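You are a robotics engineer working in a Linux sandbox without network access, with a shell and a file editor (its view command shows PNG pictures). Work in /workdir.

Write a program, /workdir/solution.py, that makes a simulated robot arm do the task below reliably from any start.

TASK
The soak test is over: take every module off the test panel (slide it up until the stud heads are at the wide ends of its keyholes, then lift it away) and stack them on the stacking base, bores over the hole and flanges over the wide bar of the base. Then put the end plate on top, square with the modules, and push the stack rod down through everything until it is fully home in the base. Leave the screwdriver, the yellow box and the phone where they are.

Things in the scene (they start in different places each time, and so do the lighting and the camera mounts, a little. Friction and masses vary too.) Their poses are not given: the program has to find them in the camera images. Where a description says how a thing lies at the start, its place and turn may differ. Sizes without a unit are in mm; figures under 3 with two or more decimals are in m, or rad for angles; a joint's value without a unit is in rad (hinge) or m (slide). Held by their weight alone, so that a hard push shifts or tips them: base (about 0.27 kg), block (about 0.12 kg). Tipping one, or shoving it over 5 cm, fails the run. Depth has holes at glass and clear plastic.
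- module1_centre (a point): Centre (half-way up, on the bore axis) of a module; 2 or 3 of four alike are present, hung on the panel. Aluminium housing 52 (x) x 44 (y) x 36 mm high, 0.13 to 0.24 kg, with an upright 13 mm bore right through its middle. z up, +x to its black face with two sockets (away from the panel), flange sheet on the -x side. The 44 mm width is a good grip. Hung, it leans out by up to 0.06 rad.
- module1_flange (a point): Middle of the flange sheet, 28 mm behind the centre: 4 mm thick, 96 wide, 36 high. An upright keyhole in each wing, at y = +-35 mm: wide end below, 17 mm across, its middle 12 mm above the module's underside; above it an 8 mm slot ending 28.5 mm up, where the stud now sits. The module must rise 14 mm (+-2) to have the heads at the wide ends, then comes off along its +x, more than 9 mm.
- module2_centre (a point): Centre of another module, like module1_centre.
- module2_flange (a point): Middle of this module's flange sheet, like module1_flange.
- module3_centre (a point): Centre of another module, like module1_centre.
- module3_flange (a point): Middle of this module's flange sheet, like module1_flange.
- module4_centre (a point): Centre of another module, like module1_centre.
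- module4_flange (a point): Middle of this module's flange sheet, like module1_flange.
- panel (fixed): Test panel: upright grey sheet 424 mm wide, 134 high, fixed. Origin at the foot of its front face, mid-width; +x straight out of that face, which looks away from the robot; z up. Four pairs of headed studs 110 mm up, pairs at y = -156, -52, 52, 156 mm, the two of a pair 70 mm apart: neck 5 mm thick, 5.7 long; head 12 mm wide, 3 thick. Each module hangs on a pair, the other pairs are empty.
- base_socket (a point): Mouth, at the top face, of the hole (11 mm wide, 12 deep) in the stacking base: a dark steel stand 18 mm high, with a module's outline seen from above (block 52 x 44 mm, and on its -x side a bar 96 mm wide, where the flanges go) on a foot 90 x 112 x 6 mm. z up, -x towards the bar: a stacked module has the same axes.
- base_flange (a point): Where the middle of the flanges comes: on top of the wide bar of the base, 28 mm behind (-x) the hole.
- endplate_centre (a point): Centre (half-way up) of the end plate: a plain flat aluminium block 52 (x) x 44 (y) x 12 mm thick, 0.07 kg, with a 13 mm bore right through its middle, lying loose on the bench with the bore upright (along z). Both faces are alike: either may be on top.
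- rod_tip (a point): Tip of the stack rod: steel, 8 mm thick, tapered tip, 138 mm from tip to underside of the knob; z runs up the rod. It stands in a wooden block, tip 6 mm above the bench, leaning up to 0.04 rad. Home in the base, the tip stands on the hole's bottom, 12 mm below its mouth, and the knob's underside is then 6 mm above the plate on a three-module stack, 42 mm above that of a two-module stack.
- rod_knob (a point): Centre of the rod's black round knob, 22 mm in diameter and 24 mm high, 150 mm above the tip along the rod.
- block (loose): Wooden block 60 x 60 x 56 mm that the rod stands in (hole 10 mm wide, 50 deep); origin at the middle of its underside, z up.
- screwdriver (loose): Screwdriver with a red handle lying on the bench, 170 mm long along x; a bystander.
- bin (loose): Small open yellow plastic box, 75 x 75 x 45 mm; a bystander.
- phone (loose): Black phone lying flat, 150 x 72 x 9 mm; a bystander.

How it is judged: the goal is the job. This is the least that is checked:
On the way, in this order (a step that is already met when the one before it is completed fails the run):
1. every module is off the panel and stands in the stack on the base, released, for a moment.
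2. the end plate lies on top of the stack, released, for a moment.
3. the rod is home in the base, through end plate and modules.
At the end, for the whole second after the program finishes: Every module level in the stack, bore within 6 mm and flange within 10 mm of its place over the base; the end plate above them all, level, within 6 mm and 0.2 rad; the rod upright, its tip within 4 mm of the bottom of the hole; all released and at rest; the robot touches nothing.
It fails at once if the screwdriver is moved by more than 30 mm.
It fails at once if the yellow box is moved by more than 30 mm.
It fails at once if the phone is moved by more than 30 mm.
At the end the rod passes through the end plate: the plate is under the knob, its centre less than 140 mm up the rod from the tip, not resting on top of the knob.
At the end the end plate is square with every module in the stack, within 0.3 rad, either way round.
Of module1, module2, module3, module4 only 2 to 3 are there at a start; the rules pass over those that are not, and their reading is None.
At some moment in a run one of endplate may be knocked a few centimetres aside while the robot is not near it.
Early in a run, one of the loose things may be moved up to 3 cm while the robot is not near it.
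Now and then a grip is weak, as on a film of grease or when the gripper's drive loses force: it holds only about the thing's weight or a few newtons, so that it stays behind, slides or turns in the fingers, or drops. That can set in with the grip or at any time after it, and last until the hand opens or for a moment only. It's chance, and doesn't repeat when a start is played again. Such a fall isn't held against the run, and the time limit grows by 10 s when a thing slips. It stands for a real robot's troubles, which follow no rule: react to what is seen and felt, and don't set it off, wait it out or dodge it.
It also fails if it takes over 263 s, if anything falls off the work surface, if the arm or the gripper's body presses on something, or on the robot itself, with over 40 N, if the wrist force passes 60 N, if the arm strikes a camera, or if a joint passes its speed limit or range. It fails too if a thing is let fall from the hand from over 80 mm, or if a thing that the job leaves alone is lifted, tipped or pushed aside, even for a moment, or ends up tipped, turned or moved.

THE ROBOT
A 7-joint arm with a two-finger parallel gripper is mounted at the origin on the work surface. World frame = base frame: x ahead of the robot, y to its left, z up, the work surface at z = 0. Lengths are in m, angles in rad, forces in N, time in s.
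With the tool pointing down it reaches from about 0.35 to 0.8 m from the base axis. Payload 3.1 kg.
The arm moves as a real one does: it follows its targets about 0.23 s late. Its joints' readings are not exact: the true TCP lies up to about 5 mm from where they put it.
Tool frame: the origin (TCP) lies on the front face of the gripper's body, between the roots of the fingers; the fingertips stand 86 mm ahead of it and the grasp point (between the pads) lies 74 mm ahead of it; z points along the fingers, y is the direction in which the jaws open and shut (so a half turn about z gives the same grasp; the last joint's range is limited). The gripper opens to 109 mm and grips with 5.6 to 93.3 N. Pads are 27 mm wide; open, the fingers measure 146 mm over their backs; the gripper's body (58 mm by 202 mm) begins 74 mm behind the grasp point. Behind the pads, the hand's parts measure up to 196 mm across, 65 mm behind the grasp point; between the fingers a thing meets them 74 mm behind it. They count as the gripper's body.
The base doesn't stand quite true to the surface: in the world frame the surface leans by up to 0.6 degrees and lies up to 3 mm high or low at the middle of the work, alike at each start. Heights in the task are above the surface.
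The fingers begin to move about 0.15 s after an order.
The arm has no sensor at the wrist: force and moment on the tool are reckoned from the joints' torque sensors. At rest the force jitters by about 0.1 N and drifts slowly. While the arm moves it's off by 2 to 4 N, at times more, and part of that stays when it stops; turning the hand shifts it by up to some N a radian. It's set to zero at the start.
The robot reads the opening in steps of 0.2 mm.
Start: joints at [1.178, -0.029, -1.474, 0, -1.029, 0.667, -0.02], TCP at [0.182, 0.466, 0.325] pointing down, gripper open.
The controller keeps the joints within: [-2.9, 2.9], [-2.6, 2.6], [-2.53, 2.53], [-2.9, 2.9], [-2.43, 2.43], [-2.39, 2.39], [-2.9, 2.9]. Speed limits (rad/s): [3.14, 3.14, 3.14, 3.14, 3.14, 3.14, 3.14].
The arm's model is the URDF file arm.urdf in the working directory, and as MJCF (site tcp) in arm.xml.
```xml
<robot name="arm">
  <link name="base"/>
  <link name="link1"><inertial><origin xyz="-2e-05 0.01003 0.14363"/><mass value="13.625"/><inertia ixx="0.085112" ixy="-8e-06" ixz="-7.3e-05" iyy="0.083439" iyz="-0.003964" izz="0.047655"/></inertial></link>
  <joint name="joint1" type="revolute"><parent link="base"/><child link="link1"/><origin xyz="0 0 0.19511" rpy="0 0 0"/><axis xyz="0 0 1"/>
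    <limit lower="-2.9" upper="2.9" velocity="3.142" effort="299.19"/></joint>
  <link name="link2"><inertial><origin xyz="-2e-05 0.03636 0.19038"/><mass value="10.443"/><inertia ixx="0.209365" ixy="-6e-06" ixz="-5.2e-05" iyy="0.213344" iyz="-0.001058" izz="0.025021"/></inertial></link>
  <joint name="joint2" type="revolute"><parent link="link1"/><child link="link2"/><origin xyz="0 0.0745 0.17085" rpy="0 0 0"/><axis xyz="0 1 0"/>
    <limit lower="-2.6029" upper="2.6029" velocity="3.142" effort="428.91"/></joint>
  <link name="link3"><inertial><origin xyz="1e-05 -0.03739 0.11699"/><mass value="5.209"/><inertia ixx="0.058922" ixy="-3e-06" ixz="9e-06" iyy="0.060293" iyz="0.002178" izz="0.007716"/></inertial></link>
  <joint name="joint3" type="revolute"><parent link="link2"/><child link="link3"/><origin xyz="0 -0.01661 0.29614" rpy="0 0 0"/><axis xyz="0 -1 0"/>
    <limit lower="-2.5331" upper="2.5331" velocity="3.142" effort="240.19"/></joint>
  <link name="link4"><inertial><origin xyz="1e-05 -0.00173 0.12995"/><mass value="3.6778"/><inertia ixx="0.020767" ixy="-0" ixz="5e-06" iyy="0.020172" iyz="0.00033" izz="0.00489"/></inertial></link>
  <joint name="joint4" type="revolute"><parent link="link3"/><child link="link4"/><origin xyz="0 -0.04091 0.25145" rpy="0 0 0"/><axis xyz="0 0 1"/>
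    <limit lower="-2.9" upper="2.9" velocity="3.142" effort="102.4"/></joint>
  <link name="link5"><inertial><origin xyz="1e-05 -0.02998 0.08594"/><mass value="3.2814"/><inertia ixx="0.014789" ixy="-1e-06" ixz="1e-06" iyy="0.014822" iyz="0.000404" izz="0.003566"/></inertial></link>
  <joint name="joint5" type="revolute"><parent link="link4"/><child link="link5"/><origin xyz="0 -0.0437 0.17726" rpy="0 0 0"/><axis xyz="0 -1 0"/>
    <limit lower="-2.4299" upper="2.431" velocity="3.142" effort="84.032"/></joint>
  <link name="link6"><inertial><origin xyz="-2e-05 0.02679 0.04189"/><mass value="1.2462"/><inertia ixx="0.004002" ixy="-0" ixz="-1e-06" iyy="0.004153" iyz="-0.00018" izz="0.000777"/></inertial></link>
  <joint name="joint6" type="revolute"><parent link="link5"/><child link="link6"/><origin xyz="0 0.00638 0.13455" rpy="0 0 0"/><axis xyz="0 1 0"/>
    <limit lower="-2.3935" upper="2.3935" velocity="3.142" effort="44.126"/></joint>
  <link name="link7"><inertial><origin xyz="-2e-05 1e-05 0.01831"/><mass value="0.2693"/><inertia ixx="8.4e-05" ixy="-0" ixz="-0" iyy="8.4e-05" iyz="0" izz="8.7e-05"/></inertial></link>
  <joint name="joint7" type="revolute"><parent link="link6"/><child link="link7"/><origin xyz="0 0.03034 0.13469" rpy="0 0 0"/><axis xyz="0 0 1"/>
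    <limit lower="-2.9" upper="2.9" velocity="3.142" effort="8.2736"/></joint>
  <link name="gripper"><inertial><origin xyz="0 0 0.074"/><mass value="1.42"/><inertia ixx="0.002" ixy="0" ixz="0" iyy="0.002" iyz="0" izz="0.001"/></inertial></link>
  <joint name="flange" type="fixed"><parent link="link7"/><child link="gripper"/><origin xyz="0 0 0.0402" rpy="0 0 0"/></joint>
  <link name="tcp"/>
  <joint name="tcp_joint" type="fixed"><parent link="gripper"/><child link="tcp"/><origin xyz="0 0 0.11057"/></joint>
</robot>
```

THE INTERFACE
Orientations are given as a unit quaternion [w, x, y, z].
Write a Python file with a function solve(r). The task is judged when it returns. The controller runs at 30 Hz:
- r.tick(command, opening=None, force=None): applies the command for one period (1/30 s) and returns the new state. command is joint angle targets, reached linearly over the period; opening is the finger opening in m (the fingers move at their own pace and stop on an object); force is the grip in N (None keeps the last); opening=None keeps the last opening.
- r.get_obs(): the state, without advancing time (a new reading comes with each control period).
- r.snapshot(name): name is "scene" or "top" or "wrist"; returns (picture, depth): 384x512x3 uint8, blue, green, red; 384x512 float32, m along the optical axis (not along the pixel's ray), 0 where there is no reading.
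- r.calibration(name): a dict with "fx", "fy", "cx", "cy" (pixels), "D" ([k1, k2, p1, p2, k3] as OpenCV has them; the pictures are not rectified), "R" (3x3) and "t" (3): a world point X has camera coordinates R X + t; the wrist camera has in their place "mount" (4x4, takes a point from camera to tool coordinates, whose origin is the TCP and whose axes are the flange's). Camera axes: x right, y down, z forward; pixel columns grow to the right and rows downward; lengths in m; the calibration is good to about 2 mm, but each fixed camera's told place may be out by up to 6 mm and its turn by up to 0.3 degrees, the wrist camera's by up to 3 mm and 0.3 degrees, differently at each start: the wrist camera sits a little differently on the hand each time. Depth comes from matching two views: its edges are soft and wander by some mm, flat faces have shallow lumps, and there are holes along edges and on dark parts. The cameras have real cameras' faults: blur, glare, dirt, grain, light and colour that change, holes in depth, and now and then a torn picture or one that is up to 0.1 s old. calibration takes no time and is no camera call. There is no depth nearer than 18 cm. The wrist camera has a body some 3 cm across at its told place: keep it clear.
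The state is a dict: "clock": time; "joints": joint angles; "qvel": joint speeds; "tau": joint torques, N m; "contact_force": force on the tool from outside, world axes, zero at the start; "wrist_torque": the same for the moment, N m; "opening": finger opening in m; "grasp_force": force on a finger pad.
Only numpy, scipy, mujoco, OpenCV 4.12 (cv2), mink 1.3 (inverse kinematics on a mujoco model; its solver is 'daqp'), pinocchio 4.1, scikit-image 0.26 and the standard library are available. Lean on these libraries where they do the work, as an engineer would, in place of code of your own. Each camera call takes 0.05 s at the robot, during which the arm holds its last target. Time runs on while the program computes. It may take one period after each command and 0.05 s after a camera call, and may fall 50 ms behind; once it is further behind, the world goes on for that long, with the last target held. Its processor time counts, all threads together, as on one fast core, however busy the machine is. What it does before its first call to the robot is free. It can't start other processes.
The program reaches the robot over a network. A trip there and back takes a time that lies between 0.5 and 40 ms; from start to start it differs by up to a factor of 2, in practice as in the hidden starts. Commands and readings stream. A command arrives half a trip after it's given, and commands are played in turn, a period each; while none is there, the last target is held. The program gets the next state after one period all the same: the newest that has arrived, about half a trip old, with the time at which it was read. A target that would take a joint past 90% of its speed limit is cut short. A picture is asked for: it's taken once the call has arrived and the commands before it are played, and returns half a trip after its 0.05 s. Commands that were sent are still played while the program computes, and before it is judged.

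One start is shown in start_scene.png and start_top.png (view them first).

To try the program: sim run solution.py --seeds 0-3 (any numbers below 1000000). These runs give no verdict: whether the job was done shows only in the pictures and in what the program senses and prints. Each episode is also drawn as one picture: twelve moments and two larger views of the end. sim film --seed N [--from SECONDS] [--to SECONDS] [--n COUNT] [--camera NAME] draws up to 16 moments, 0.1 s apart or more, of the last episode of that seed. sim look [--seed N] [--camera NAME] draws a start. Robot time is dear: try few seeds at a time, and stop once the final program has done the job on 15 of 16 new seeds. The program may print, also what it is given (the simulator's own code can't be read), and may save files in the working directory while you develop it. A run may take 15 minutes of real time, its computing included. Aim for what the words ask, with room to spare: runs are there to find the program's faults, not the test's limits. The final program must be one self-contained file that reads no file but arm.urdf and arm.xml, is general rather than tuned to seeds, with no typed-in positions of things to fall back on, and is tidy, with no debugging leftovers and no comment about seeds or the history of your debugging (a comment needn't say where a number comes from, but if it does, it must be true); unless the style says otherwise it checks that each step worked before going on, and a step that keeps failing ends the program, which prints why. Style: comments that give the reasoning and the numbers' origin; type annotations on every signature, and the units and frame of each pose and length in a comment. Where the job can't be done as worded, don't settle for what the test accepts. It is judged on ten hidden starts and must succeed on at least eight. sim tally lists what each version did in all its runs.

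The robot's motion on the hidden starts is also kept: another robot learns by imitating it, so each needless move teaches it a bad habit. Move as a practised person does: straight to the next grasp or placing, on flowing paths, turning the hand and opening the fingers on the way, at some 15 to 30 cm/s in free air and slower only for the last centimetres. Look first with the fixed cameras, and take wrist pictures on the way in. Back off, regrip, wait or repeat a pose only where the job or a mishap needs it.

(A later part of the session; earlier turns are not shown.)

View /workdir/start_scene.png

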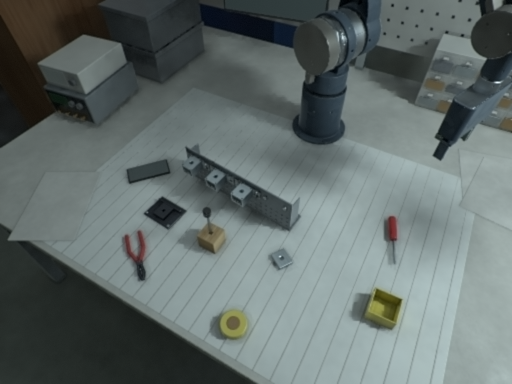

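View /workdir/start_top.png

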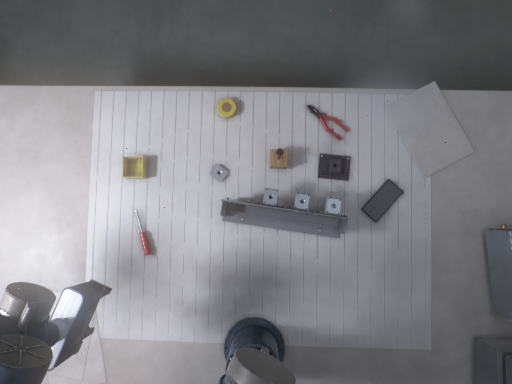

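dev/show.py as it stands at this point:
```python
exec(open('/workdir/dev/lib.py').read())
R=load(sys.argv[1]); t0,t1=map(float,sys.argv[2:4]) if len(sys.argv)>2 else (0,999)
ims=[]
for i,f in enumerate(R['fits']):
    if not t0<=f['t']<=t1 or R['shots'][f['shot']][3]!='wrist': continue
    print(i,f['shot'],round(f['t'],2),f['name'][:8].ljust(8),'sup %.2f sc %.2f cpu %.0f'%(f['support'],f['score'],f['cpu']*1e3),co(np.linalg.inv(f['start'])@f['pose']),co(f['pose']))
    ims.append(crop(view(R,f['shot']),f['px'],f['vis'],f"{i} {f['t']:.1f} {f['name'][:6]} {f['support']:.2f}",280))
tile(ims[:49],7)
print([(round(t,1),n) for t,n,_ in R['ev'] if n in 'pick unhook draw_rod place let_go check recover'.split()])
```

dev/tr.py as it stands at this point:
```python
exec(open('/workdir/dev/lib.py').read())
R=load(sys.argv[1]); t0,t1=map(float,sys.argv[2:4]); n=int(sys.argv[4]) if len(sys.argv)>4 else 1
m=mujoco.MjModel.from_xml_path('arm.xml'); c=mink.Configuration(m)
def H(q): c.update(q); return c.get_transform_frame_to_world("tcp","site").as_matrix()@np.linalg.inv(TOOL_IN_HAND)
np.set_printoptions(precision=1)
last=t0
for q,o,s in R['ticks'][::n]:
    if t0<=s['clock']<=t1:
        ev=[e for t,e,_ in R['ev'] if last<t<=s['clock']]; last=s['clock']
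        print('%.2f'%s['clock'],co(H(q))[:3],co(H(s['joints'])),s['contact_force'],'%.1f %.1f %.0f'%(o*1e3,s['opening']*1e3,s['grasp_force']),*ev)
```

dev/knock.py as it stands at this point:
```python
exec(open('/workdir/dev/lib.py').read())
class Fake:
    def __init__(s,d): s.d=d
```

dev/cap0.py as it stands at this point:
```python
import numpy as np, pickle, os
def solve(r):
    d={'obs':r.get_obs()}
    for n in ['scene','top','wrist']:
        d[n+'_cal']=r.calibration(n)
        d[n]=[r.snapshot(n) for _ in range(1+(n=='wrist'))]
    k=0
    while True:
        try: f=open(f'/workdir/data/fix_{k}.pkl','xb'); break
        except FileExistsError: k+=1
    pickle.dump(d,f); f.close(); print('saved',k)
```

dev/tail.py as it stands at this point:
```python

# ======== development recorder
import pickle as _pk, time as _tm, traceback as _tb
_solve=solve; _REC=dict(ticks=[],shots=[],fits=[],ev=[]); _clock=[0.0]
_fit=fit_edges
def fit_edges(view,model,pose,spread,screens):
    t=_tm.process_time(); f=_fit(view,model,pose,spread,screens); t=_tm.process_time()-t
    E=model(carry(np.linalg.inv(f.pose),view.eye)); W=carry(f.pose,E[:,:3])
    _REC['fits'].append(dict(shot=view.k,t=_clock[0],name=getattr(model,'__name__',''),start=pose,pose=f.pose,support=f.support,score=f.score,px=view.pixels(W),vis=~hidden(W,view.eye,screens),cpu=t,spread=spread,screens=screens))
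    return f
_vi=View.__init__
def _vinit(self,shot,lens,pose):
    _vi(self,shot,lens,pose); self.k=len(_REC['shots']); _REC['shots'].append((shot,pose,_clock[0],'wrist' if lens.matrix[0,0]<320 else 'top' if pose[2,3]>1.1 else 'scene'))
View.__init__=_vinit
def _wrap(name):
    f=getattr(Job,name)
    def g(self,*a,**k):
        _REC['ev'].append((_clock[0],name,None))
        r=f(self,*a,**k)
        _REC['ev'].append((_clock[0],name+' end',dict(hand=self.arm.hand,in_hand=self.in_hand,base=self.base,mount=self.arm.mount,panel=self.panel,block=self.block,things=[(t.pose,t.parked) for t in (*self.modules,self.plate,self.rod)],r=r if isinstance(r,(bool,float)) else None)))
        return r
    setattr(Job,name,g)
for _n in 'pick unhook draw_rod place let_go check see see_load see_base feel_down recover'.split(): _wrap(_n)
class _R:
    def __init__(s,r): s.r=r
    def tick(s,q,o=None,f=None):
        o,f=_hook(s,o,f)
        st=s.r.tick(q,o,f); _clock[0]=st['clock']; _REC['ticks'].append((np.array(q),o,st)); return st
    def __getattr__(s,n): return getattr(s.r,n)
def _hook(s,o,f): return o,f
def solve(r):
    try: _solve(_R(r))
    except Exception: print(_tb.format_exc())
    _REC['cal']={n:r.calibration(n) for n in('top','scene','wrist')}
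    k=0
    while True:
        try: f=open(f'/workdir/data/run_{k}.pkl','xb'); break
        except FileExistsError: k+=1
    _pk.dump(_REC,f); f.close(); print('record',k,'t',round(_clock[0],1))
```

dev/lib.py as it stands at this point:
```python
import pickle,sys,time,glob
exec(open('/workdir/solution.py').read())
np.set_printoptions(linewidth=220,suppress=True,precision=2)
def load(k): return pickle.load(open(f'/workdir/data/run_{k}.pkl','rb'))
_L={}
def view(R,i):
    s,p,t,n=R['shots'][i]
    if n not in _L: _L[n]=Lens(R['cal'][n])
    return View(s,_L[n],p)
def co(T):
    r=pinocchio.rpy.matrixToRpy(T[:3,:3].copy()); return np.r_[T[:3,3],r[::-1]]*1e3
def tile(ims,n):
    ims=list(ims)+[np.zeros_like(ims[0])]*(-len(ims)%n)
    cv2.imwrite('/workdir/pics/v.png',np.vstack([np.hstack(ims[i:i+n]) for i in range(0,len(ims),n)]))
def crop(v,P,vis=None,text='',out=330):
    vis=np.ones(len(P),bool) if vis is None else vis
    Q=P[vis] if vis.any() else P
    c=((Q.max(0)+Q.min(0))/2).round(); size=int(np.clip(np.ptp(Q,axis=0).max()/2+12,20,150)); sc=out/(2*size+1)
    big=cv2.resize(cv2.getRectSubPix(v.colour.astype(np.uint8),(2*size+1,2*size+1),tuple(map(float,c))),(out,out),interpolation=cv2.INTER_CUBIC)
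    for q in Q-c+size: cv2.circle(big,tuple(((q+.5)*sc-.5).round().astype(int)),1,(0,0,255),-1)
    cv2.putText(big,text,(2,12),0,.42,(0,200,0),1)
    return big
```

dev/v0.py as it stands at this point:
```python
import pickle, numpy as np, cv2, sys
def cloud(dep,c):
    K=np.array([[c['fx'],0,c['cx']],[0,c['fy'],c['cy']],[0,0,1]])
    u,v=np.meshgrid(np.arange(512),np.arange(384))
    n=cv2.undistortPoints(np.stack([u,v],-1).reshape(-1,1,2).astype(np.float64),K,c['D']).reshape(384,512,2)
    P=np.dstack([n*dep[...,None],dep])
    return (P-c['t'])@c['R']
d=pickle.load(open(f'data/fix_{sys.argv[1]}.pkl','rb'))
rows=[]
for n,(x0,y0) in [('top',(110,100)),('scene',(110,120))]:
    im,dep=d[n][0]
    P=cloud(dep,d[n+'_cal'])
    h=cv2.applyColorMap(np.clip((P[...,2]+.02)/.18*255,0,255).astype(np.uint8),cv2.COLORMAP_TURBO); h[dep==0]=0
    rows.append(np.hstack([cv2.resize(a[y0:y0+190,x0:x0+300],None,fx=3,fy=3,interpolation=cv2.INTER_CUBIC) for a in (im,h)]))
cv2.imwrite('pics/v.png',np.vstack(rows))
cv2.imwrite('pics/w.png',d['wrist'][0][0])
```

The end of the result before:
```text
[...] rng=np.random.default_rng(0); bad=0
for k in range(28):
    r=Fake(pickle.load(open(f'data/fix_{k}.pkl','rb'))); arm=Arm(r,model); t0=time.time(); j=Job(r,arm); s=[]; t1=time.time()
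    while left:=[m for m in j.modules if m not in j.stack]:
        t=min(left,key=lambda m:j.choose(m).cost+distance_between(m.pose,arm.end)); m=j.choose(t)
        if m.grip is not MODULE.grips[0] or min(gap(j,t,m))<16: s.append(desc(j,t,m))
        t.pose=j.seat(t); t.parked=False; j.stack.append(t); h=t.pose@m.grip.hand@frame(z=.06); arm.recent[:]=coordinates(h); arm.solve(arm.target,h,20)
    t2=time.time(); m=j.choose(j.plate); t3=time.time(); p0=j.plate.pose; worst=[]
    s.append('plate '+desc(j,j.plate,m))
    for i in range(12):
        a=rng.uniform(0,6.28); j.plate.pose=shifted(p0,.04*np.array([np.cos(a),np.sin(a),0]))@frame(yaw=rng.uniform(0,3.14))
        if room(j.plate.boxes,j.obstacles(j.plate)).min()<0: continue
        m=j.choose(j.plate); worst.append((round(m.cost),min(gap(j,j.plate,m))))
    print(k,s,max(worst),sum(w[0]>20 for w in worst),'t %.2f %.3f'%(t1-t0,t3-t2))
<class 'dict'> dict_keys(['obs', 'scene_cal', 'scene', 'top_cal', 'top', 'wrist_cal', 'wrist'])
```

```bash
cd /workdir && cat > dev/knock.py <<'E'
exec(open('/workdir/dev/lib.py').read())
class Fake:
    def __init__(s,d): s.d=d
    def get_obs(s): return s.d['obs']
    def calibration(s,n): return s.d[n+'_cal']
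    def snapshot(s,n): return s.d[n][0]
model=mujoco.MjModel.from_xml_path('arm.xml')
def geom(b):
    h=np.linalg.norm(b[:3,:3],axis=0); q=Rotation.from_matrix(b[:3,:3]/h).as_quat(scalar_first=True)
    return f'<geom type="box" size="{h[0]} {h[1]} {h[2]}" pos="{b[0,3]} {b[1,3]} {b[2,3]}" quat="{q[0]} {q[1]} {q[2]} {q[3]}"/>'
rng=np.random.default_rng(0); out={}
for k in range(28):
    r=Fake(pickle.load(open(f'data/fix_{k}.pkl','rb'))); arm=Arm(r,model); j=Job(r,arm)
    views=[j.fixed_view(r,n) for n in('top','scene')]
    # top-height estimator on hung modules
    est=[]
    for m in j.modules:
        for v in views:
            P=v.points(v.window(m.pose[None,:3,3],30)); L=carry(np.linalg.inv(m.pose),P); h=v.height_of(P)-0.1185
            near=(np.hypot(L[:,0],L[:,1])<0.017)&(np.abs(h+.005)<.022)
            est.append((near.sum(),round(np.median(h[near])*1e3,1) if near.sum() else None))
    # bystanders from the top view
    v=views[0]; pl=Plan(v,(0.55,0),0.02,0.5,3*MM); pts=pl.points(); viv=pl.vivid()&within_reach(pts)&~inside(pts,(j.block@BLOCK_BOX)[None],0.03)
    col=pl.draw(v.colour); yel=viv&(col[...,1]>0.75*col[...,2])&(col[...,0]<0.62*col[...,1])
    n,lab,st,cen=cv2.connectedComponentsWithStats(cv2.morphologyEx(yel.astype(np.uint8),cv2.MORPH_CLOSE,np.ones((5,5))))
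    cl=[]
    if n>1:
        i=1+st[1:,4].argmax(); (x,y),_,a=cv2.minAreaRect((pts[lab==i][:,:2]*1e3).astype(np.float32)); binp=v.level(x/1e3,y/1e3,0,np.radians(a))
        cl=[binp@box((-37.5,37.5),(-37.5,37.5),(0,45))]; walls=[binp@frame(yaw=q*np.pi/2)@box((35,37.5),(-37.5,37.5),(0,45)) for q in range(4)]
    for t in j.modules: t.pose=j.seat(t); t.parked=False; j.stack.append(t)
    B=np.concatenate([j.panel@PANEL_BOXES[:1],[j.block@BLOCK_BOX],j.base@BASE_BOXES,*(t.boxes for t in j.modules),j.rod.boxes,walls,j.bench(.018,j.base)])
    m=mujoco.MjModel.from_xml_string(f'<mujoco><option timestep="0.002" cone="elliptic"/><default><geom friction="0.5" solref="0.006 1"/></default><worldbody>{"".join(geom(b) for b in B)}<body><freejoint/><geom type="box" size=".026 .022 .006" mass=".07"/></body></worldbody></mujoco>')
    d=mujoco.MjData(m); S=j.seat(j.plate); res=[]
    for i in range(16):
        mujoco.mj_resetData(m,d); d.qpos[:3]=S[:3,3]; d.qpos[3:]=Rotation.from_matrix(S[:3,:3]).as_quat(scalar_first=True); a=(i+rng.random())*np.pi/8
        d.qvel[:3]=rng.uniform(.55,.85)*np.array([np.cos(a),np.sin(a),0]); mujoco.mj_step(m,d,800)
        T=np.eye(4); T[:3,:3]=d.xmat[1].reshape(3,3); T[:3,3]=d.xpos[1]; res.append(T)
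    out[k]=(res,cl); L=np.linalg.inv(j.panel)@j.base; rel=[np.linalg.inv(j.base)@T for T in res]
    print(k,len(j.modules),'base in panel',co(L)[[0,1,3]].round(),'bin',np.round(distance_between(cl[0],j.base)*1e3),'dist',np.percentile([np.hypot(*T[:2,3])*1e3 for T in rel],[0,50,100]).round(),'flat',sum(abs(T[2,2])>.995 for T in rel),'edge',sum(abs(T[2,2])<.2 for T in rel),est)
pickle.dump(out,open('data/knocks.pkl','wb'))
E
python3 dev/knock.py 2>&1 | sed 's/np.int64//g;s/np.float64//g'; python3 - <<'E'
exec(open('/workdir/dev/lib.py').read())
R=load(12); e=[d for t,n,d in R['ev'] if n=='search end'][-1]; print('seed1',co(np.linalg.inv(e['panel'])@e['base']),co(np.linalg.inv(e['panel'])@e['things'][-2][0]))
E
```

```text
0 2 base in panel [ 106. -101.   50.] bin 657.0 dist [ 30. 109. 152.] flat 14 edge 0 [((70), (-3.3)), ((82), (-2.2)), ((72), (-8.1)), ((88), (-0.1))]
Traceback (most recent call last):
  File "/workdir/dev/knock.py", line 39, in <module>
    print(k,len(j.modules),'base in panel',co(L)[[0,1,3]].round(),'bin',np.round(distance_between(cl[0],j.base)*1e3),'dist',np.percentile([np.hypot(*T[:2,3])*1e3 for T in rel],[0,50,100]).round(),'flat',sum(abs(T[2,2])>.995 for T in rel),'edge',sum(abs(T[2,2])<.2 for T in rel),est)
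                                                                                                  ~~^^^
IndexError: list index out of range
seed1 [104.38 129.67  16.59  41.59   1.    -1.82] [  34.41  144.31    7.3   485.23 -100.27  -35.92]
```

```bash
cd /workdir && sed -i 's/(col\[...,1\]>0.75\*col\[...,2\])&(col\[...,0\]<0.62\*col\[...,1\])/(col[...,1]>0.7*col[...,2])\&(col[...,0]<0.8*col[...,1])\&(np.hypot(pts[...,0]-0.5,pts[...,1])<0.48)\&(pts[...,0]<0.72)/; s/^    cl=\[\]/    cl=[];walls=np.empty((0,4,4))/; s/np.round(distance_between(cl\[0\],j.base)\*1e3)/cl and np.round(distance_between(cl[0],j.base)*1e3)/' dev/knock.py; python3 dev/knock.py 2>&1 | sed 's/np.int64//g;s/np.float64//g;s/[()]//g'
```

```text
0 2 base in panel [ 106. -101.   50.] bin 645.0 dist [ 30. 109. 152.] flat 14 edge 0 [70, -3.3, 82, -2.2, 72, -8.1, 88, -0.1]
1 3 base in panel [114.  82. 148.] bin 384.0 dist [ 33.  98. 165.] flat 9 edge 4 [58, -7.0, 62, 0.5, 58, -6.9, 80, -2.7, 58, -6.6, 91, -3.0]
2 2 base in panel [105. 136.  33.] bin 157.0 dist [ 83. 110. 157.] flat 9 edge 2 [57, -6.7, 81, -1.2, 70, -4.5, 102, -0.8]
3 3 base in panel [   8. -312.   73.] bin 748.0 dist [ 31. 100. 175.] flat 13 edge 1 [61, -5.5, 74, 0.2, 60, -4.2, 78, -0.5, 63, -5.6, 86, -1.8]
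4 3 base in panel [ 191.  198. -248.] bin 201.0 dist [ 67. 130. 161.] flat 14 edge 0 [56, -8.7, 58, -4.0, 59, -5.8, 66, -4.9, 54, -9.5, 62, -2.1]
5 2 base in panel [179. 202. 105.] bin 186.0 dist [ 40. 124. 143.] flat 15 edge 0 [69, -5.9, 67, -4.5, 60, -4.8, 79, -2.4]
6 2 base in panel [ 188. -167.  -61.] bin 689.0 dist [ 36. 102. 140.] flat 15 edge 1 [66, -5.5, 67, -1.3, 69, -7.7, 90, -4.8]
7 2 base in panel [168. 124. -88.] bin 289.0 dist [ 85. 114. 147.] flat 16 edge 0 [64, -7.2, 72, -0.0, 70, -6.5, 93, -3.2]
8 2 base in panel [108. 120. 792.] bin 512.0 dist [ 30. 107. 153.] flat 13 edge 3 [37, -7.3, 60, -5.6, 68, -7.6, 70, -4.5]
9 2 base in panel [ 163.   95. -516.] bin 153.0 dist [ 82. 111. 136.] flat 13 edge 0 [65, -5.3, 90, -2.2, 72, -6.7, 104, -2.9]
10 3 base in panel [205. 245. -62.] bin 167.0 dist [ 31. 122. 178.] flat 16 edge 0 [78, -4.7, 75, -0.1, 74, -1.2, 95, -5.1, 65, -3.3, 96, -1.5]
11 3 base in panel [ 186.  177. -168.] bin 317.0 dist [ 30. 103. 136.] flat 14 edge 0 [70, -5.3, 57, -3.0, 58, -5.0, 78, -2.4, 62, -6.9, 74, 0.1]
12 3 base in panel [186. -53. 461.] bin 486.0 dist [ 33. 125. 159.] flat 16 edge 0 [68, -7.6, 68, -1.3, 72, -5.7, 81, -3.7, 77, -4.1, 106, -3.1]
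13 3 base in panel [115. 263. 310.] bin 234.0 dist [ 76. 127. 168.] flat 13 edge 1 [66, -4.4, 82, -2.3, 68, -2.4, 89, -0.2, 75, -5.4, 106, -1.5]
14 2 base in panel [ 222.   63. -248.] bin 336.0 dist [ 34. 108. 158.] flat 15 edge 0 [68, -5.6, 65, -2.0, 75, -1.0, 86, -0.5]
15 3 base in panel [ 158. -147. -389.] bin 534.0 dist [ 41. 127. 160.] flat 14 edge 1 [61, -7.6, 71, -4.8, 57, -7.2, 71, -5.3, 72, -4.4, 79, -4.1]
16 2 base in panel [107. 280. 722.] bin 390.0 dist [ 30. 114. 150.] flat 16 edge 0 [57, -3.2, 38, -0.8, 61, -8.0, 73, -0.6]
17 3 base in panel [235. -16. -70.] bin 448.0 dist [ 34. 103. 157.] flat 15 edge 0 [54, -6.1, 70, -1.9, 64, -6.7, 98, -0.6, 67, -5.1, 108, -0.0]
18 3 base in panel [ 122. -109. -277.] bin 400.0 dist [ 35. 126. 148.] flat 13 edge 1 [53, -5.3, 79, -1.5, 63, -7.5, 82, -2.1, 59, -8.0, 84, -0.2]
19 2 base in panel [ 75. 246. 241.] bin 165.0 dist [ 57. 107. 143.] flat 12 edge 1 [63, -1.8, 70, -0.6, 76, -5.2, 113, -2.2]
20 3 base in panel [ 206. -116.  393.] bin 582.0 dist [ 34. 103. 151.] flat 14 edge 2 [53, -8.4, 78, -5.2, 63, -5.1, 76, -1.6, 65, -4.6, 102, -1.9]
21 3 base in panel [117.  48. 288.] bin 444.0 dist [  6.  90. 170.] flat 15 edge 0 [72, -5.6, 66, -3.7, 64, -6.1, 76, -2.3, 59, -8.8, 84, -4.3]
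22 2 base in panel [122. -87.   6.] bin 462.0 dist [ 36. 107. 126.] flat 12 edge 1 [65, -4.9, 87, -2.1, 57, -5.2, 87, -1.1]
23 2 base in panel [ 42. 377. 309.] bin 205.0 dist [ 34.  99. 153.] flat 13 edge 1 [66, -5.5, 67, 0.1, 43, -6.9, 89, -5.1]
24 2 base in panel [191. -75.  41.] bin 546.0 dist [ 30. 101. 166.] flat 15 edge 0 [61, -7.2, 69, -2.1, 65, -6.2, 76, 0.5]
25 3 base in panel [ 140.   76. -377.] bin 306.0 dist [ 73. 105. 190.] flat 13 edge 1 [60, -6.0, 74, -2.0, 62, -7.5, 70, -2.2, 63, -7.8, 81, -0.4]
26 3 base in panel [ 165. -279. -144.] bin 740.0 dist [ 62. 104. 157.] flat 14 edge 0 [60, -5.2, 61, 2.4, 48, -9.8, 74, -2.2, 57, -6.4, 89, -2.7]
27 2 base in panel [ 155.   70. -324.] bin 317.0 dist [ 45. 128. 152.] flat 15 edge 0 [72, -5.1, 76, -3.3, 65, -6.4, 85, -2.9]
```

```bash
cd /workdir && cat > dev/feas.py <<'E'
exec(open('/workdir/dev/knock.py').read().split('rng=')[0])
K=pickle.load(open('data/knocks.pkl','rb'))
def grips(yaws,pitches,xs,faces=(0,)):
    G=[];W=[]
    for f in faces:
     for y in yaws:
      for p in pitches:
        for x0 in xs:
            x,z=8*np.sin(p)+x0,12*np.cos(p)+13.5*abs(np.sin(p))-3.5
            G.append(frame(roll=f)@frame(yaw=y)@frame(x*MM,0,z*MM,pitch=p)); W.append(44*abs(np.cos(y))+52*abs(np.sin(y)))
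    return np.array(G),np.array(W)*MM
Q=np.arange(4)*np.pi/2; PP=(0,.1,-.1,.2,-.2,.3,-.3,.45,-.45,.6,-.6,.8,-.8)
sets=dict(A=grips(Q,(0,.2,-.2,.4,-.4,.6,-.6,.8,-.8),(0,),(0,np.pi)),B=grips(Q,PP,(0,12,-12),(0,np.pi)),C=grips(np.arange(32)*np.pi/16,PP,(0,12,-12),(0,np.pi)))
def best(T,S,obs,bench):
    G,W=S; H=T@G; ok=H[:,2,2]>.5; H,W=H[ok],W[ok]
    if not len(H): return -99
    B=H[:,None]@np.array([hand_boxes(w+.014) for w in W])
    obs=obs[room((T@frame()@box((-120,120),(-120,120),(-120,120)))[None],obs)<.06]
    _,a,e=separations(B[:,:,None],np.concatenate([obs,bench])); g=(np.abs(a)-e).max(-1)
    return np.where(g[:,:2].min((1,2))>0.0,g[:,2:].min((1,2)),-.05).max()*1e3
rows=[]
for k in range(28):
    r=Fake(pickle.load(open(f'data/fix_{k}.pkl','rb'))); arm=Arm(r,model); j=Job(r,arm)
    for t in j.modules: t.pose=j.seat(t); t.parked=False; j.stack.append(t)
    res,cl=K[k]; cl=np.reshape(cl,(-1,4,4)); s=[]
    for T in res:
        obs=np.concatenate([j.obstacles(j.plate),cl]); b=j.bench(.018,j.base)
        r=[best(T,sets['A'],obs,b)]
        r.append(r[-1] if r[-1]>12 else best(T,sets['B'],obs,b)); r.append(r[-1] if r[-1]>12 else best(T,sets['C'],obs,b))
        r.append(r[-1] if r[-1]>12 else best(T,sets['C'],np.concatenate([j.obstacles(j.plate,*j.stack[1:]),cl]),b))
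        rows.append(r)
        if r[2]<5: print(k,len(j.stack),np.round(r),'in base',co(np.linalg.inv(j.base)@T)[:3].round(),'panel',co(np.linalg.inv(j.panel)@T)[:2].round(),'nz %.2f'%T[2,2])
rows=np.array(rows)
for th in (3,5,8,12): print(th,(rows>th).mean(0))
E
time python3 dev/feas.py
```

```text
0 2 [ 0.  0.  0. 19.] in base [-79.  13. -12.] panel [ 27. -92.] nz -1.00
0 2 [ 0.  1.  1. 19.] in base [-78.  -4. -12.] panel [  28. -108.] nz -1.00
0 2 [-13.  -4.   2.  23.] in base [-74. -57.  -9.] panel [  35. -161.] nz -0.99
1 3 [-46. -43. -41.   2.] in base [ 1. 87.  4.] panel [102. 168.] nz 0.00
1 3 [-50.  -8.  -1.  -1.] in base [ 5. 64. -7.] panel [109. 146.] nz -0.99
1 3 [-50. -50. -50.  20.] in base [-98.  63.   8.] panel [  8. 130.] nz 0.00
1 3 [-50. -50. -50.  20.] in base [-98.  33.   8.] panel [ 12. 100.] nz 0.00
1 3 [-50. -50. -50.  20.] in base [-109.   -8.    8.] panel [ 7. 58.] nz 0.00
1 3 [-3.  0.  0. 19.] in base [-91. -17. -12.] panel [26. 52.] nz -1.00
2 2 [-50. -50. -50.  -2.] in base [25. 88.  4.] panel [127. 225.] nz 0.01
2 2 [-50. -50. -50. -50.] in base [-92.   5.   8.] panel [ 12. 138.] nz -0.00
2 2 [-4. -1. -1. 13.] in base [-79. -73. -12.] panel [28. 60.] nz -1.00
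3 3 [-50. -50. -50.  -2.] in base [16. 93.  4.] panel [  17. -218.] nz 0.01
3 3 [-50. -16.  -6.  28.] in base [-49.  65.  -8.] panel [ -46. -251.] nz 0.98
3 3 [-14.  -9.  -7.  24.] in base [-46.  78.  -9.] panel [ -44. -238.] nz -0.99
8 2 [-50. -50. -50. -50.] in base [11. 64.  4.] panel [ 70. 173.] nz 0.01
8 2 [-20.  -8.  -5.   6.] in base [  5. 106. -12.] panel [ 35. 198.] nz -1.00
8 2 [-50. -50. -50. -50.] in base [-108.   14.    8.] panel [22. 53.] nz 0.00
8 2 [-11.  -8.  -2.  13.] in base [-108.   -6.  -12.] panel [36. 39.] nz -1.00
8 2 [-1. -1.  5.  5.] in base [ 49. -63.   4.] panel [187. 111.] nz -0.01
13 3 [-32. -32. -22.  26.] in base [-121.   -3.    8.] panel [  1. 224.] nz -0.01
15 3 [-50. -50. -48.  20.] in base [-84. -70.   8.] panel [  54. -180.] nz -0.00
18 3 [-22. -22. -22.  16.] in base [82. 93.  4.] panel [226. -42.] nz 0.00
18 3 [-9. -1.  2. 19.] in base [-100.   36.  -12.] panel [ 35. -47.] nz -1.00
18 3 [-2. -1. -1. 19.] in base [-81. -55. -12.] panel [  28. -140.] nz -1.00
19 2 [-1. -1. -0. 14.] in base [-57.  -9.   8.] panel [ 22. 224.] nz -0.80
19 2 [-17.  -5.   2.  18.] in base [-60. -43.   7.] panel [ 27. 190.] nz -0.87
19 2 [-50. -50.  -9.  -2.] in base [-56. -95. -12.] panel [ 44. 140.] nz -1.00
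20 3 [-32. -32. -23.  16.] in base [39. 90.  4.] panel [207. -19.] nz 0.01
22 2 [-1.  2.  5. 19.] in base [-91.  21. -12.] panel [ 31. -67.] nz -1.00
25 3 [-24. -19.   1.  16.] in base [ -22. -100.  -12.] panel [83. -9.] nz 1.00
3 [0.84 0.9  0.94 0.98]
5 [0.83 0.88 0.93 0.98]
8 [0.82 0.86 0.91 0.98]
12 [0.8  0.83 0.89 0.98]

real	1m38.299s
user	1m27.305s
sys	0m16.287s
```

```bash
cd /workdir && rm data/run_13.pkl && python3 - <<'E'
s=open('dev/tail.py').read()
s=s.replace("    _pk.dump(_REC,f)","    _REC['shots']=[((cv2.imencode('.jpg',a[0],[1,98])[1],cv2.imencode('.png',np.clip(a[1]*2e4,0,65535).astype(np.uint16))[1]),*b) for a,*b in _REC['shots']]\n    _pk.dump(_REC,f)")
open('dev/tail.py','w').write(s)
s=open('dev/lib.py').read()
s=s.replace("    if n not in _L","    if s[0].ndim<3: s=(cv2.imdecode(s[0],1),cv2.imdecode(s[1],-1).astype(np.float32)/2e4)\n    if n not in _L")
open('dev/lib.py','w').write(s)
E
python3 dev/show.py 12 16 21 | cut -c1-170; python3 dev/tr.py 12 17.8 19.4 2; python3 - <<'E'
exec(open('/workdir/dev/lib.py').read())
for k in (11,12):
    R=load(k); idle=np.zeros(3); o=[]
    for q,_,s in R['ticks']:
        f=s['contact_force']-idle; idle+=f/30; o.append((np.linalg.norm(f),s['clock'],np.abs(s['qvel']).max(),*s['joints']))
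    o=np.array(o); print(o[np.argsort(-o[:,0])[:6]]); print(o[np.argsort(-o[:,2])[:60:8]])
R=load(12); ims=[]
S=[i for i,s in enumerate(R['shots']) if 49.5<s[2]<52.6]; print(S)
e=[d for t,n,d in R['ev'] if n=='search end'][-1]
v=view(R,S[0]); im=v.colour.astype(np.uint8).copy()
for b in e['clutter']:
    P=v.pixels(carry(b,np.array([[-1,-1,1],[1,-1,1],[1,1,1],[-1,1,1.]]))); cv2.polylines(im,[P.astype(np.int32)],True,(0,0,255))
ims=[im,cv2.applyColorMap(np.clip(np.nan_to_num(v.heights,nan=-1)*1e3*4+30,0,255).astype(np.uint8),cv2.COLORMAP_JET)]
cv2.imwrite('pics/w.png',cv2.resize(np.hstack(ims),None,fx=1.8,fy=1.8))
E
```

View /workdir/pics/v.png

View /workdir/pics/w.png

```text
31 19 16.67 edges_th sup 0.62 sc 0.56 cpu 20 [-5.58  7.2  -1.33 13.41 -0.    0.  ] [ 572.51   50.69   -0.35 2526.32  -27.55  -10.95]
32 19 16.7 edges_th sup 0.64 sc 0.62 cpu 17 [ 2.64 -0.08 -0.26 18.52 -0.    0.  ] [ 574.07   49.54    0.67 2531.48  -27.5   -11.09]
33 19 16.73 edges_th sup 0.51 sc 0.50 cpu 18 [ 3.86  0.51 -0.07 17.65 -0.    0.  ] [  574.31    44.5      0.73 -2182.08    11.06   -27.51]
34 20 17.25 edges_th sup 0.66 sc 0.62 cpu 19 [ 1.18 -5.64 -0.71 17.32 -0.    0.  ] [ 576.6    54.7     5.82 2548.93   -9.88  -13.24]
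35 20 17.28 edges_th sup 0.65 sc 0.61 cpu 29 [ 3.81  1.35 -0.74 23.79  0.   -0.  ] [ 576.45   54.57    5.79 2555.35   -9.79  -13.3 ]
36 20 17.32 edges_th sup 0.43 sc 0.45 cpu 21 [ 5.29  1.1   0.42 21.67 -0.   -0.  ] [  578.2     48.51     6.84 -2159.29    13.28    -9.82]
37 21 19.23 edges_th sup 0.62 sc 0.55 cpu 22 [-0.43  0.31 -0.    0.    0.    0.  ] [ 581.44   51.59   21.03 -583.61  609.23   16.09]
38 22 20.82 edges_th sup 0.52 sc 0.53 cpu 15 [1.36 0.31 0.   0.   0.   0.  ] [585.71 277.8  157.79 164.21 603.91  17.25]
39 22 20.86 edges_th sup 0.58 sc 0.58 cpu 18 [ 0.62  0.06 -1.53  0.   35.32  0.  ] [584.29 277.35 156.94 164.97 639.22  17.69]
40 22 20.89 edges_th sup 0.54 sc 0.57 cpu 14 [-0.3   0.22  2.38  0.   47.46  0.  ] [585.72 277.67 160.68 165.24 651.36  17.85]
41 22 20.93 edges_th sup 0.53 sc 0.52 cpu 15 [-1.12  0.39  6.14  0.   57.61  0.  ] [587.14 278.02 164.26 165.47 661.51  17.99]
42 22 20.96 edges_th sup 0.55 sc 0.58 cpu 12 [   0.33    0.09   -2.21    0.   -259.18   -0.  ] [583.67 277.28 156.55 159.51 344.76  15.09]
43 22 20.99 edges_th sup 0.47 sc 0.46 cpu 18 [ -1.63   0.23   4.9    0.   188.71   0.  ] [586.05 277.7  163.52 168.82 792.58  20.22]
[(0.0, 'pick'), (4.0, 'lift'), (5.1, 'place'), (7.0, 'let_go'), (7.7, 'seated'), (7.8, 'pick'), (10.7, 'lift'), (11.8, 'place'), (14.5, 'let_go'), (15.1, 'seated'), (15.2
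17.82 [595.7  41.7  45.8] [ 592.8   41.8   40.3 -587.9  613.5   16.3] [-6.7  2.3  1.2] 68.0 68.1 0
17.88 [595.2  41.7  44.8] [ 595.2   41.8   43.5 -584.6  608.7   18. ] [-5.9  2.4  1.9] 68.0 68.1 0 feel_down
17.95 [595.1  41.7  44.6] [ 595.7   41.8   44.7 -583.5  608.    17.9] [-6.4  2.4  1.5] 68.0 68.1 0
18.02 [594.5  42.1  43.6] [ 595.    41.8   44.4 -583.7  609.8   16.6] [-6.9  2.2  1. ] 68.0 68.1 0
18.08 [593.1  43.1  41.1] [ 594.8   41.7   44.1 -583.9  610.2   16.1] [-6.6  2.1  0.8] 68.0 68.1 0
18.15 [591.3  44.4  38.1] [ 594.8   41.8   44.2 -583.7  609.7   16.3] [-5.9  1.8  1.6] 68.0 68.1 0
18.22 [589.8  45.4  35.4] [ 594.2   42.3   42.8 -583.6  609.4   16.5] [-6.4  1.4  2.5] 68.0 68.1 0
18.28 [588.4  46.4  33. ] [ 593.3   43.2   40.3 -583.7  608.7   16.7] [-5.7  1.3  2.3] 68.0 68.1 0
18.35 [587.   47.4  30.6] [ 591.4   44.2   38.  -583.8  610.    16.1] [-6.   1.1  2.4] 68.0 68.1 0
18.42 [585.6  48.3  28.2] [ 589.9   45.3   35.6 -583.7  610.4   15.8] [-6.5  1.2  2.3] 68.0 68.1 0
18.48 [584.3  49.3  25.7] [ 588.7   46.2   33.4 -583.6  610.1   15.9] [-6.5  1.   2.3] 68.0 68.1 0
18.55 [582.9  50.3  23.4] [ 587.4   47.1   31.1 -583.5  609.8   16.1] [-6.4  1.   2.2] 68.0 68.1 0
18.62 [581.9  51.   21.6] [ 586.1   48.    28.8 -583.5  609.6   16.1] [-6.   1.1  2. ] 68.0 68.1 0
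18.68 [581.3  51.4  20.6] [ 584.7   49.    26.5 -583.5  609.7   16. ] [-5.8  0.9  2. ] 68.0 68.1 0
18.75 [581.1  51.5  20.2] [ 583.4   49.8   24.4 -583.6  610.1   15.7] [-5.8  0.5  1.7] 68.0 68.1 0
18.82 [581.   51.6  20.1] [ 582.5   50.4   22.9 -583.6  610.2   15.6] [-6.   0.6  1.4] 68.0 68.1 0 feel_down end
18.88 [581.1  51.5  20.3] [ 581.9   50.8   21.8 -583.7  610.1   15.6] [-5.8  0.4  1.6] 0.0 68.1 0
18.95 [581.3  51.4  20.5] [ 581.7   51.    21.2 -583.7  609.8   15.7] [-5.5  0.2  1.6] 0.0 68.1 0
19.02 [581.3  51.4  20.5] [ 581.6   51.1   21.  -583.6  609.5   15.9] [-5.7  0.1  1.8] 0.0 63.7 0
19.08 [581.3  51.4  20.5] [ 581.6   51.1   20.8 -583.6  609.3   16. ] [-5.7  0.1  2. ] 0.0 52.5 0
19.15 [581.3  51.4  20.5] [ 581.6   51.1   20.8 -583.6  609.2   16.1] [-5.6 -0.   2.1] 0.0 43.2 25
19.27 [581.3  51.4  20.5] [ 581.5   51.1   20.8 -583.6  609.2   16.1] [-5.7 -0.3  2.6] 0.0 43.0 25 pick end lift lift end place
19.33 [581.3  51.4  21.8] [ 581.5   51.2   20.8 -583.6  609.2   16.1] [-5.5 -0.2  2.9] 0.0 43.0 25
19.40 [581.3  51.4  27.3] [ 581.4   51.2   20.8 -583.6  609.4   16. ] [-5.2 -0.   2.2] 0.0 43.0 25
[[13.58 18.58  0.   -0.56  0.46 -1.31  0.01 -0.79  0.58 -0.87]
 [13.51 18.55  0.01 -0.56  0.46 -1.31  0.01 -0.79  0.58 -0.86]
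 [12.5  18.62  0.   -0.56  0.46 -1.31  0.01 -0.79  0.58 -0.86]
 [11.61 18.52  0.01 -0.56  0.46 -1.31  0.01 -0.79  0.58 -0.86]
 [10.45 27.96  0.01 -0.56  0.43 -1.29  0.01 -0.8   0.64 -0.86]
 [10.12 27.99  0.   -0.56  0.43 -1.29  0.01 -0.8   0.64 -0.86]]
[[ 2.71  3.76  1.85 -0.    0.98 -0.64 -0.18 -0.59  1.62 -0.28]
 [ 3.45  3.86  1.17  0.01  1.12 -0.52 -0.2  -0.49  1.78 -0.29]
 [ 1.12 11.37  1.09 -0.19  0.83 -0.8  -0.27 -0.6   1.42 -0.53]
 [ 1.15 10.47  0.98 -0.28  1.43 -0.27 -0.47 -0.22  1.89 -0.7 ]
 [ 0.22 10.87  0.92 -0.26  1.35 -0.3  -0.45 -0.23  1.91 -0.7 ]
 [ 1.85 11.8   0.85 -0.1   0.44 -1.16 -0.11 -0.84  1.01 -0.38]
 [ 2.6   3.62  0.8  -0.01  0.83 -0.8  -0.15 -0.69  1.44 -0.27]
 [ 1.16 12.17  0.76 -0.    0.15 -1.43 -0.03 -0.97  0.72 -0.24]]
[[12.49  7.12  0.03  0.42  0.55 -1.27  0.01 -0.74  0.58  0.25]
 [10.62  7.05  0.02  0.42  0.55 -1.27  0.01 -0.74  0.58  0.25]
 [ 9.97 14.59  0.01  0.42  0.5  -1.25  0.01 -0.76  0.62  0.25]
 [ 9.76 14.62  0.    0.42  0.5  -1.25  0.01 -0.76  0.62  0.25]
 [ 9.55 48.87  0.01 -0.31  0.32 -1.31  0.01 -0.85  0.66 -0.48]
 [ 9.36 53.79  0.64  0.53  1.35 -0.24 -0.05 -0.21  1.99 -0.03]]
[[ 4.29 53.59  2.36  0.5   1.14 -0.41 -0.03 -0.37  1.76  0.01]
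 [ 2.3  21.89  2.05  0.36  1.02 -0.54  0.11 -0.38  1.67  0.24]
 [ 2.57 53.39  1.78  0.46  0.81 -0.73  0.01 -0.61  1.33  0.11]
 [ 4.69 21.79  1.51  0.36  1.18 -0.38  0.13 -0.29  1.85  0.23]
 [ 3.45 53.16  1.17  0.44  0.49 -1.01  0.02 -0.76  0.99  0.24]
 [ 3.96 33.48  1.03  0.34  0.46 -1.18  0.01 -0.76  0.74 -0.88]
 [ 4.84 33.67  1.02  0.38  0.44 -1.18  0.01 -0.77  0.75 -1.08]
 [ 3.5  33.17  1.01  0.29  0.5  -1.16  0.01 -0.74  0.73 -0.57]]
[43, 44]
```

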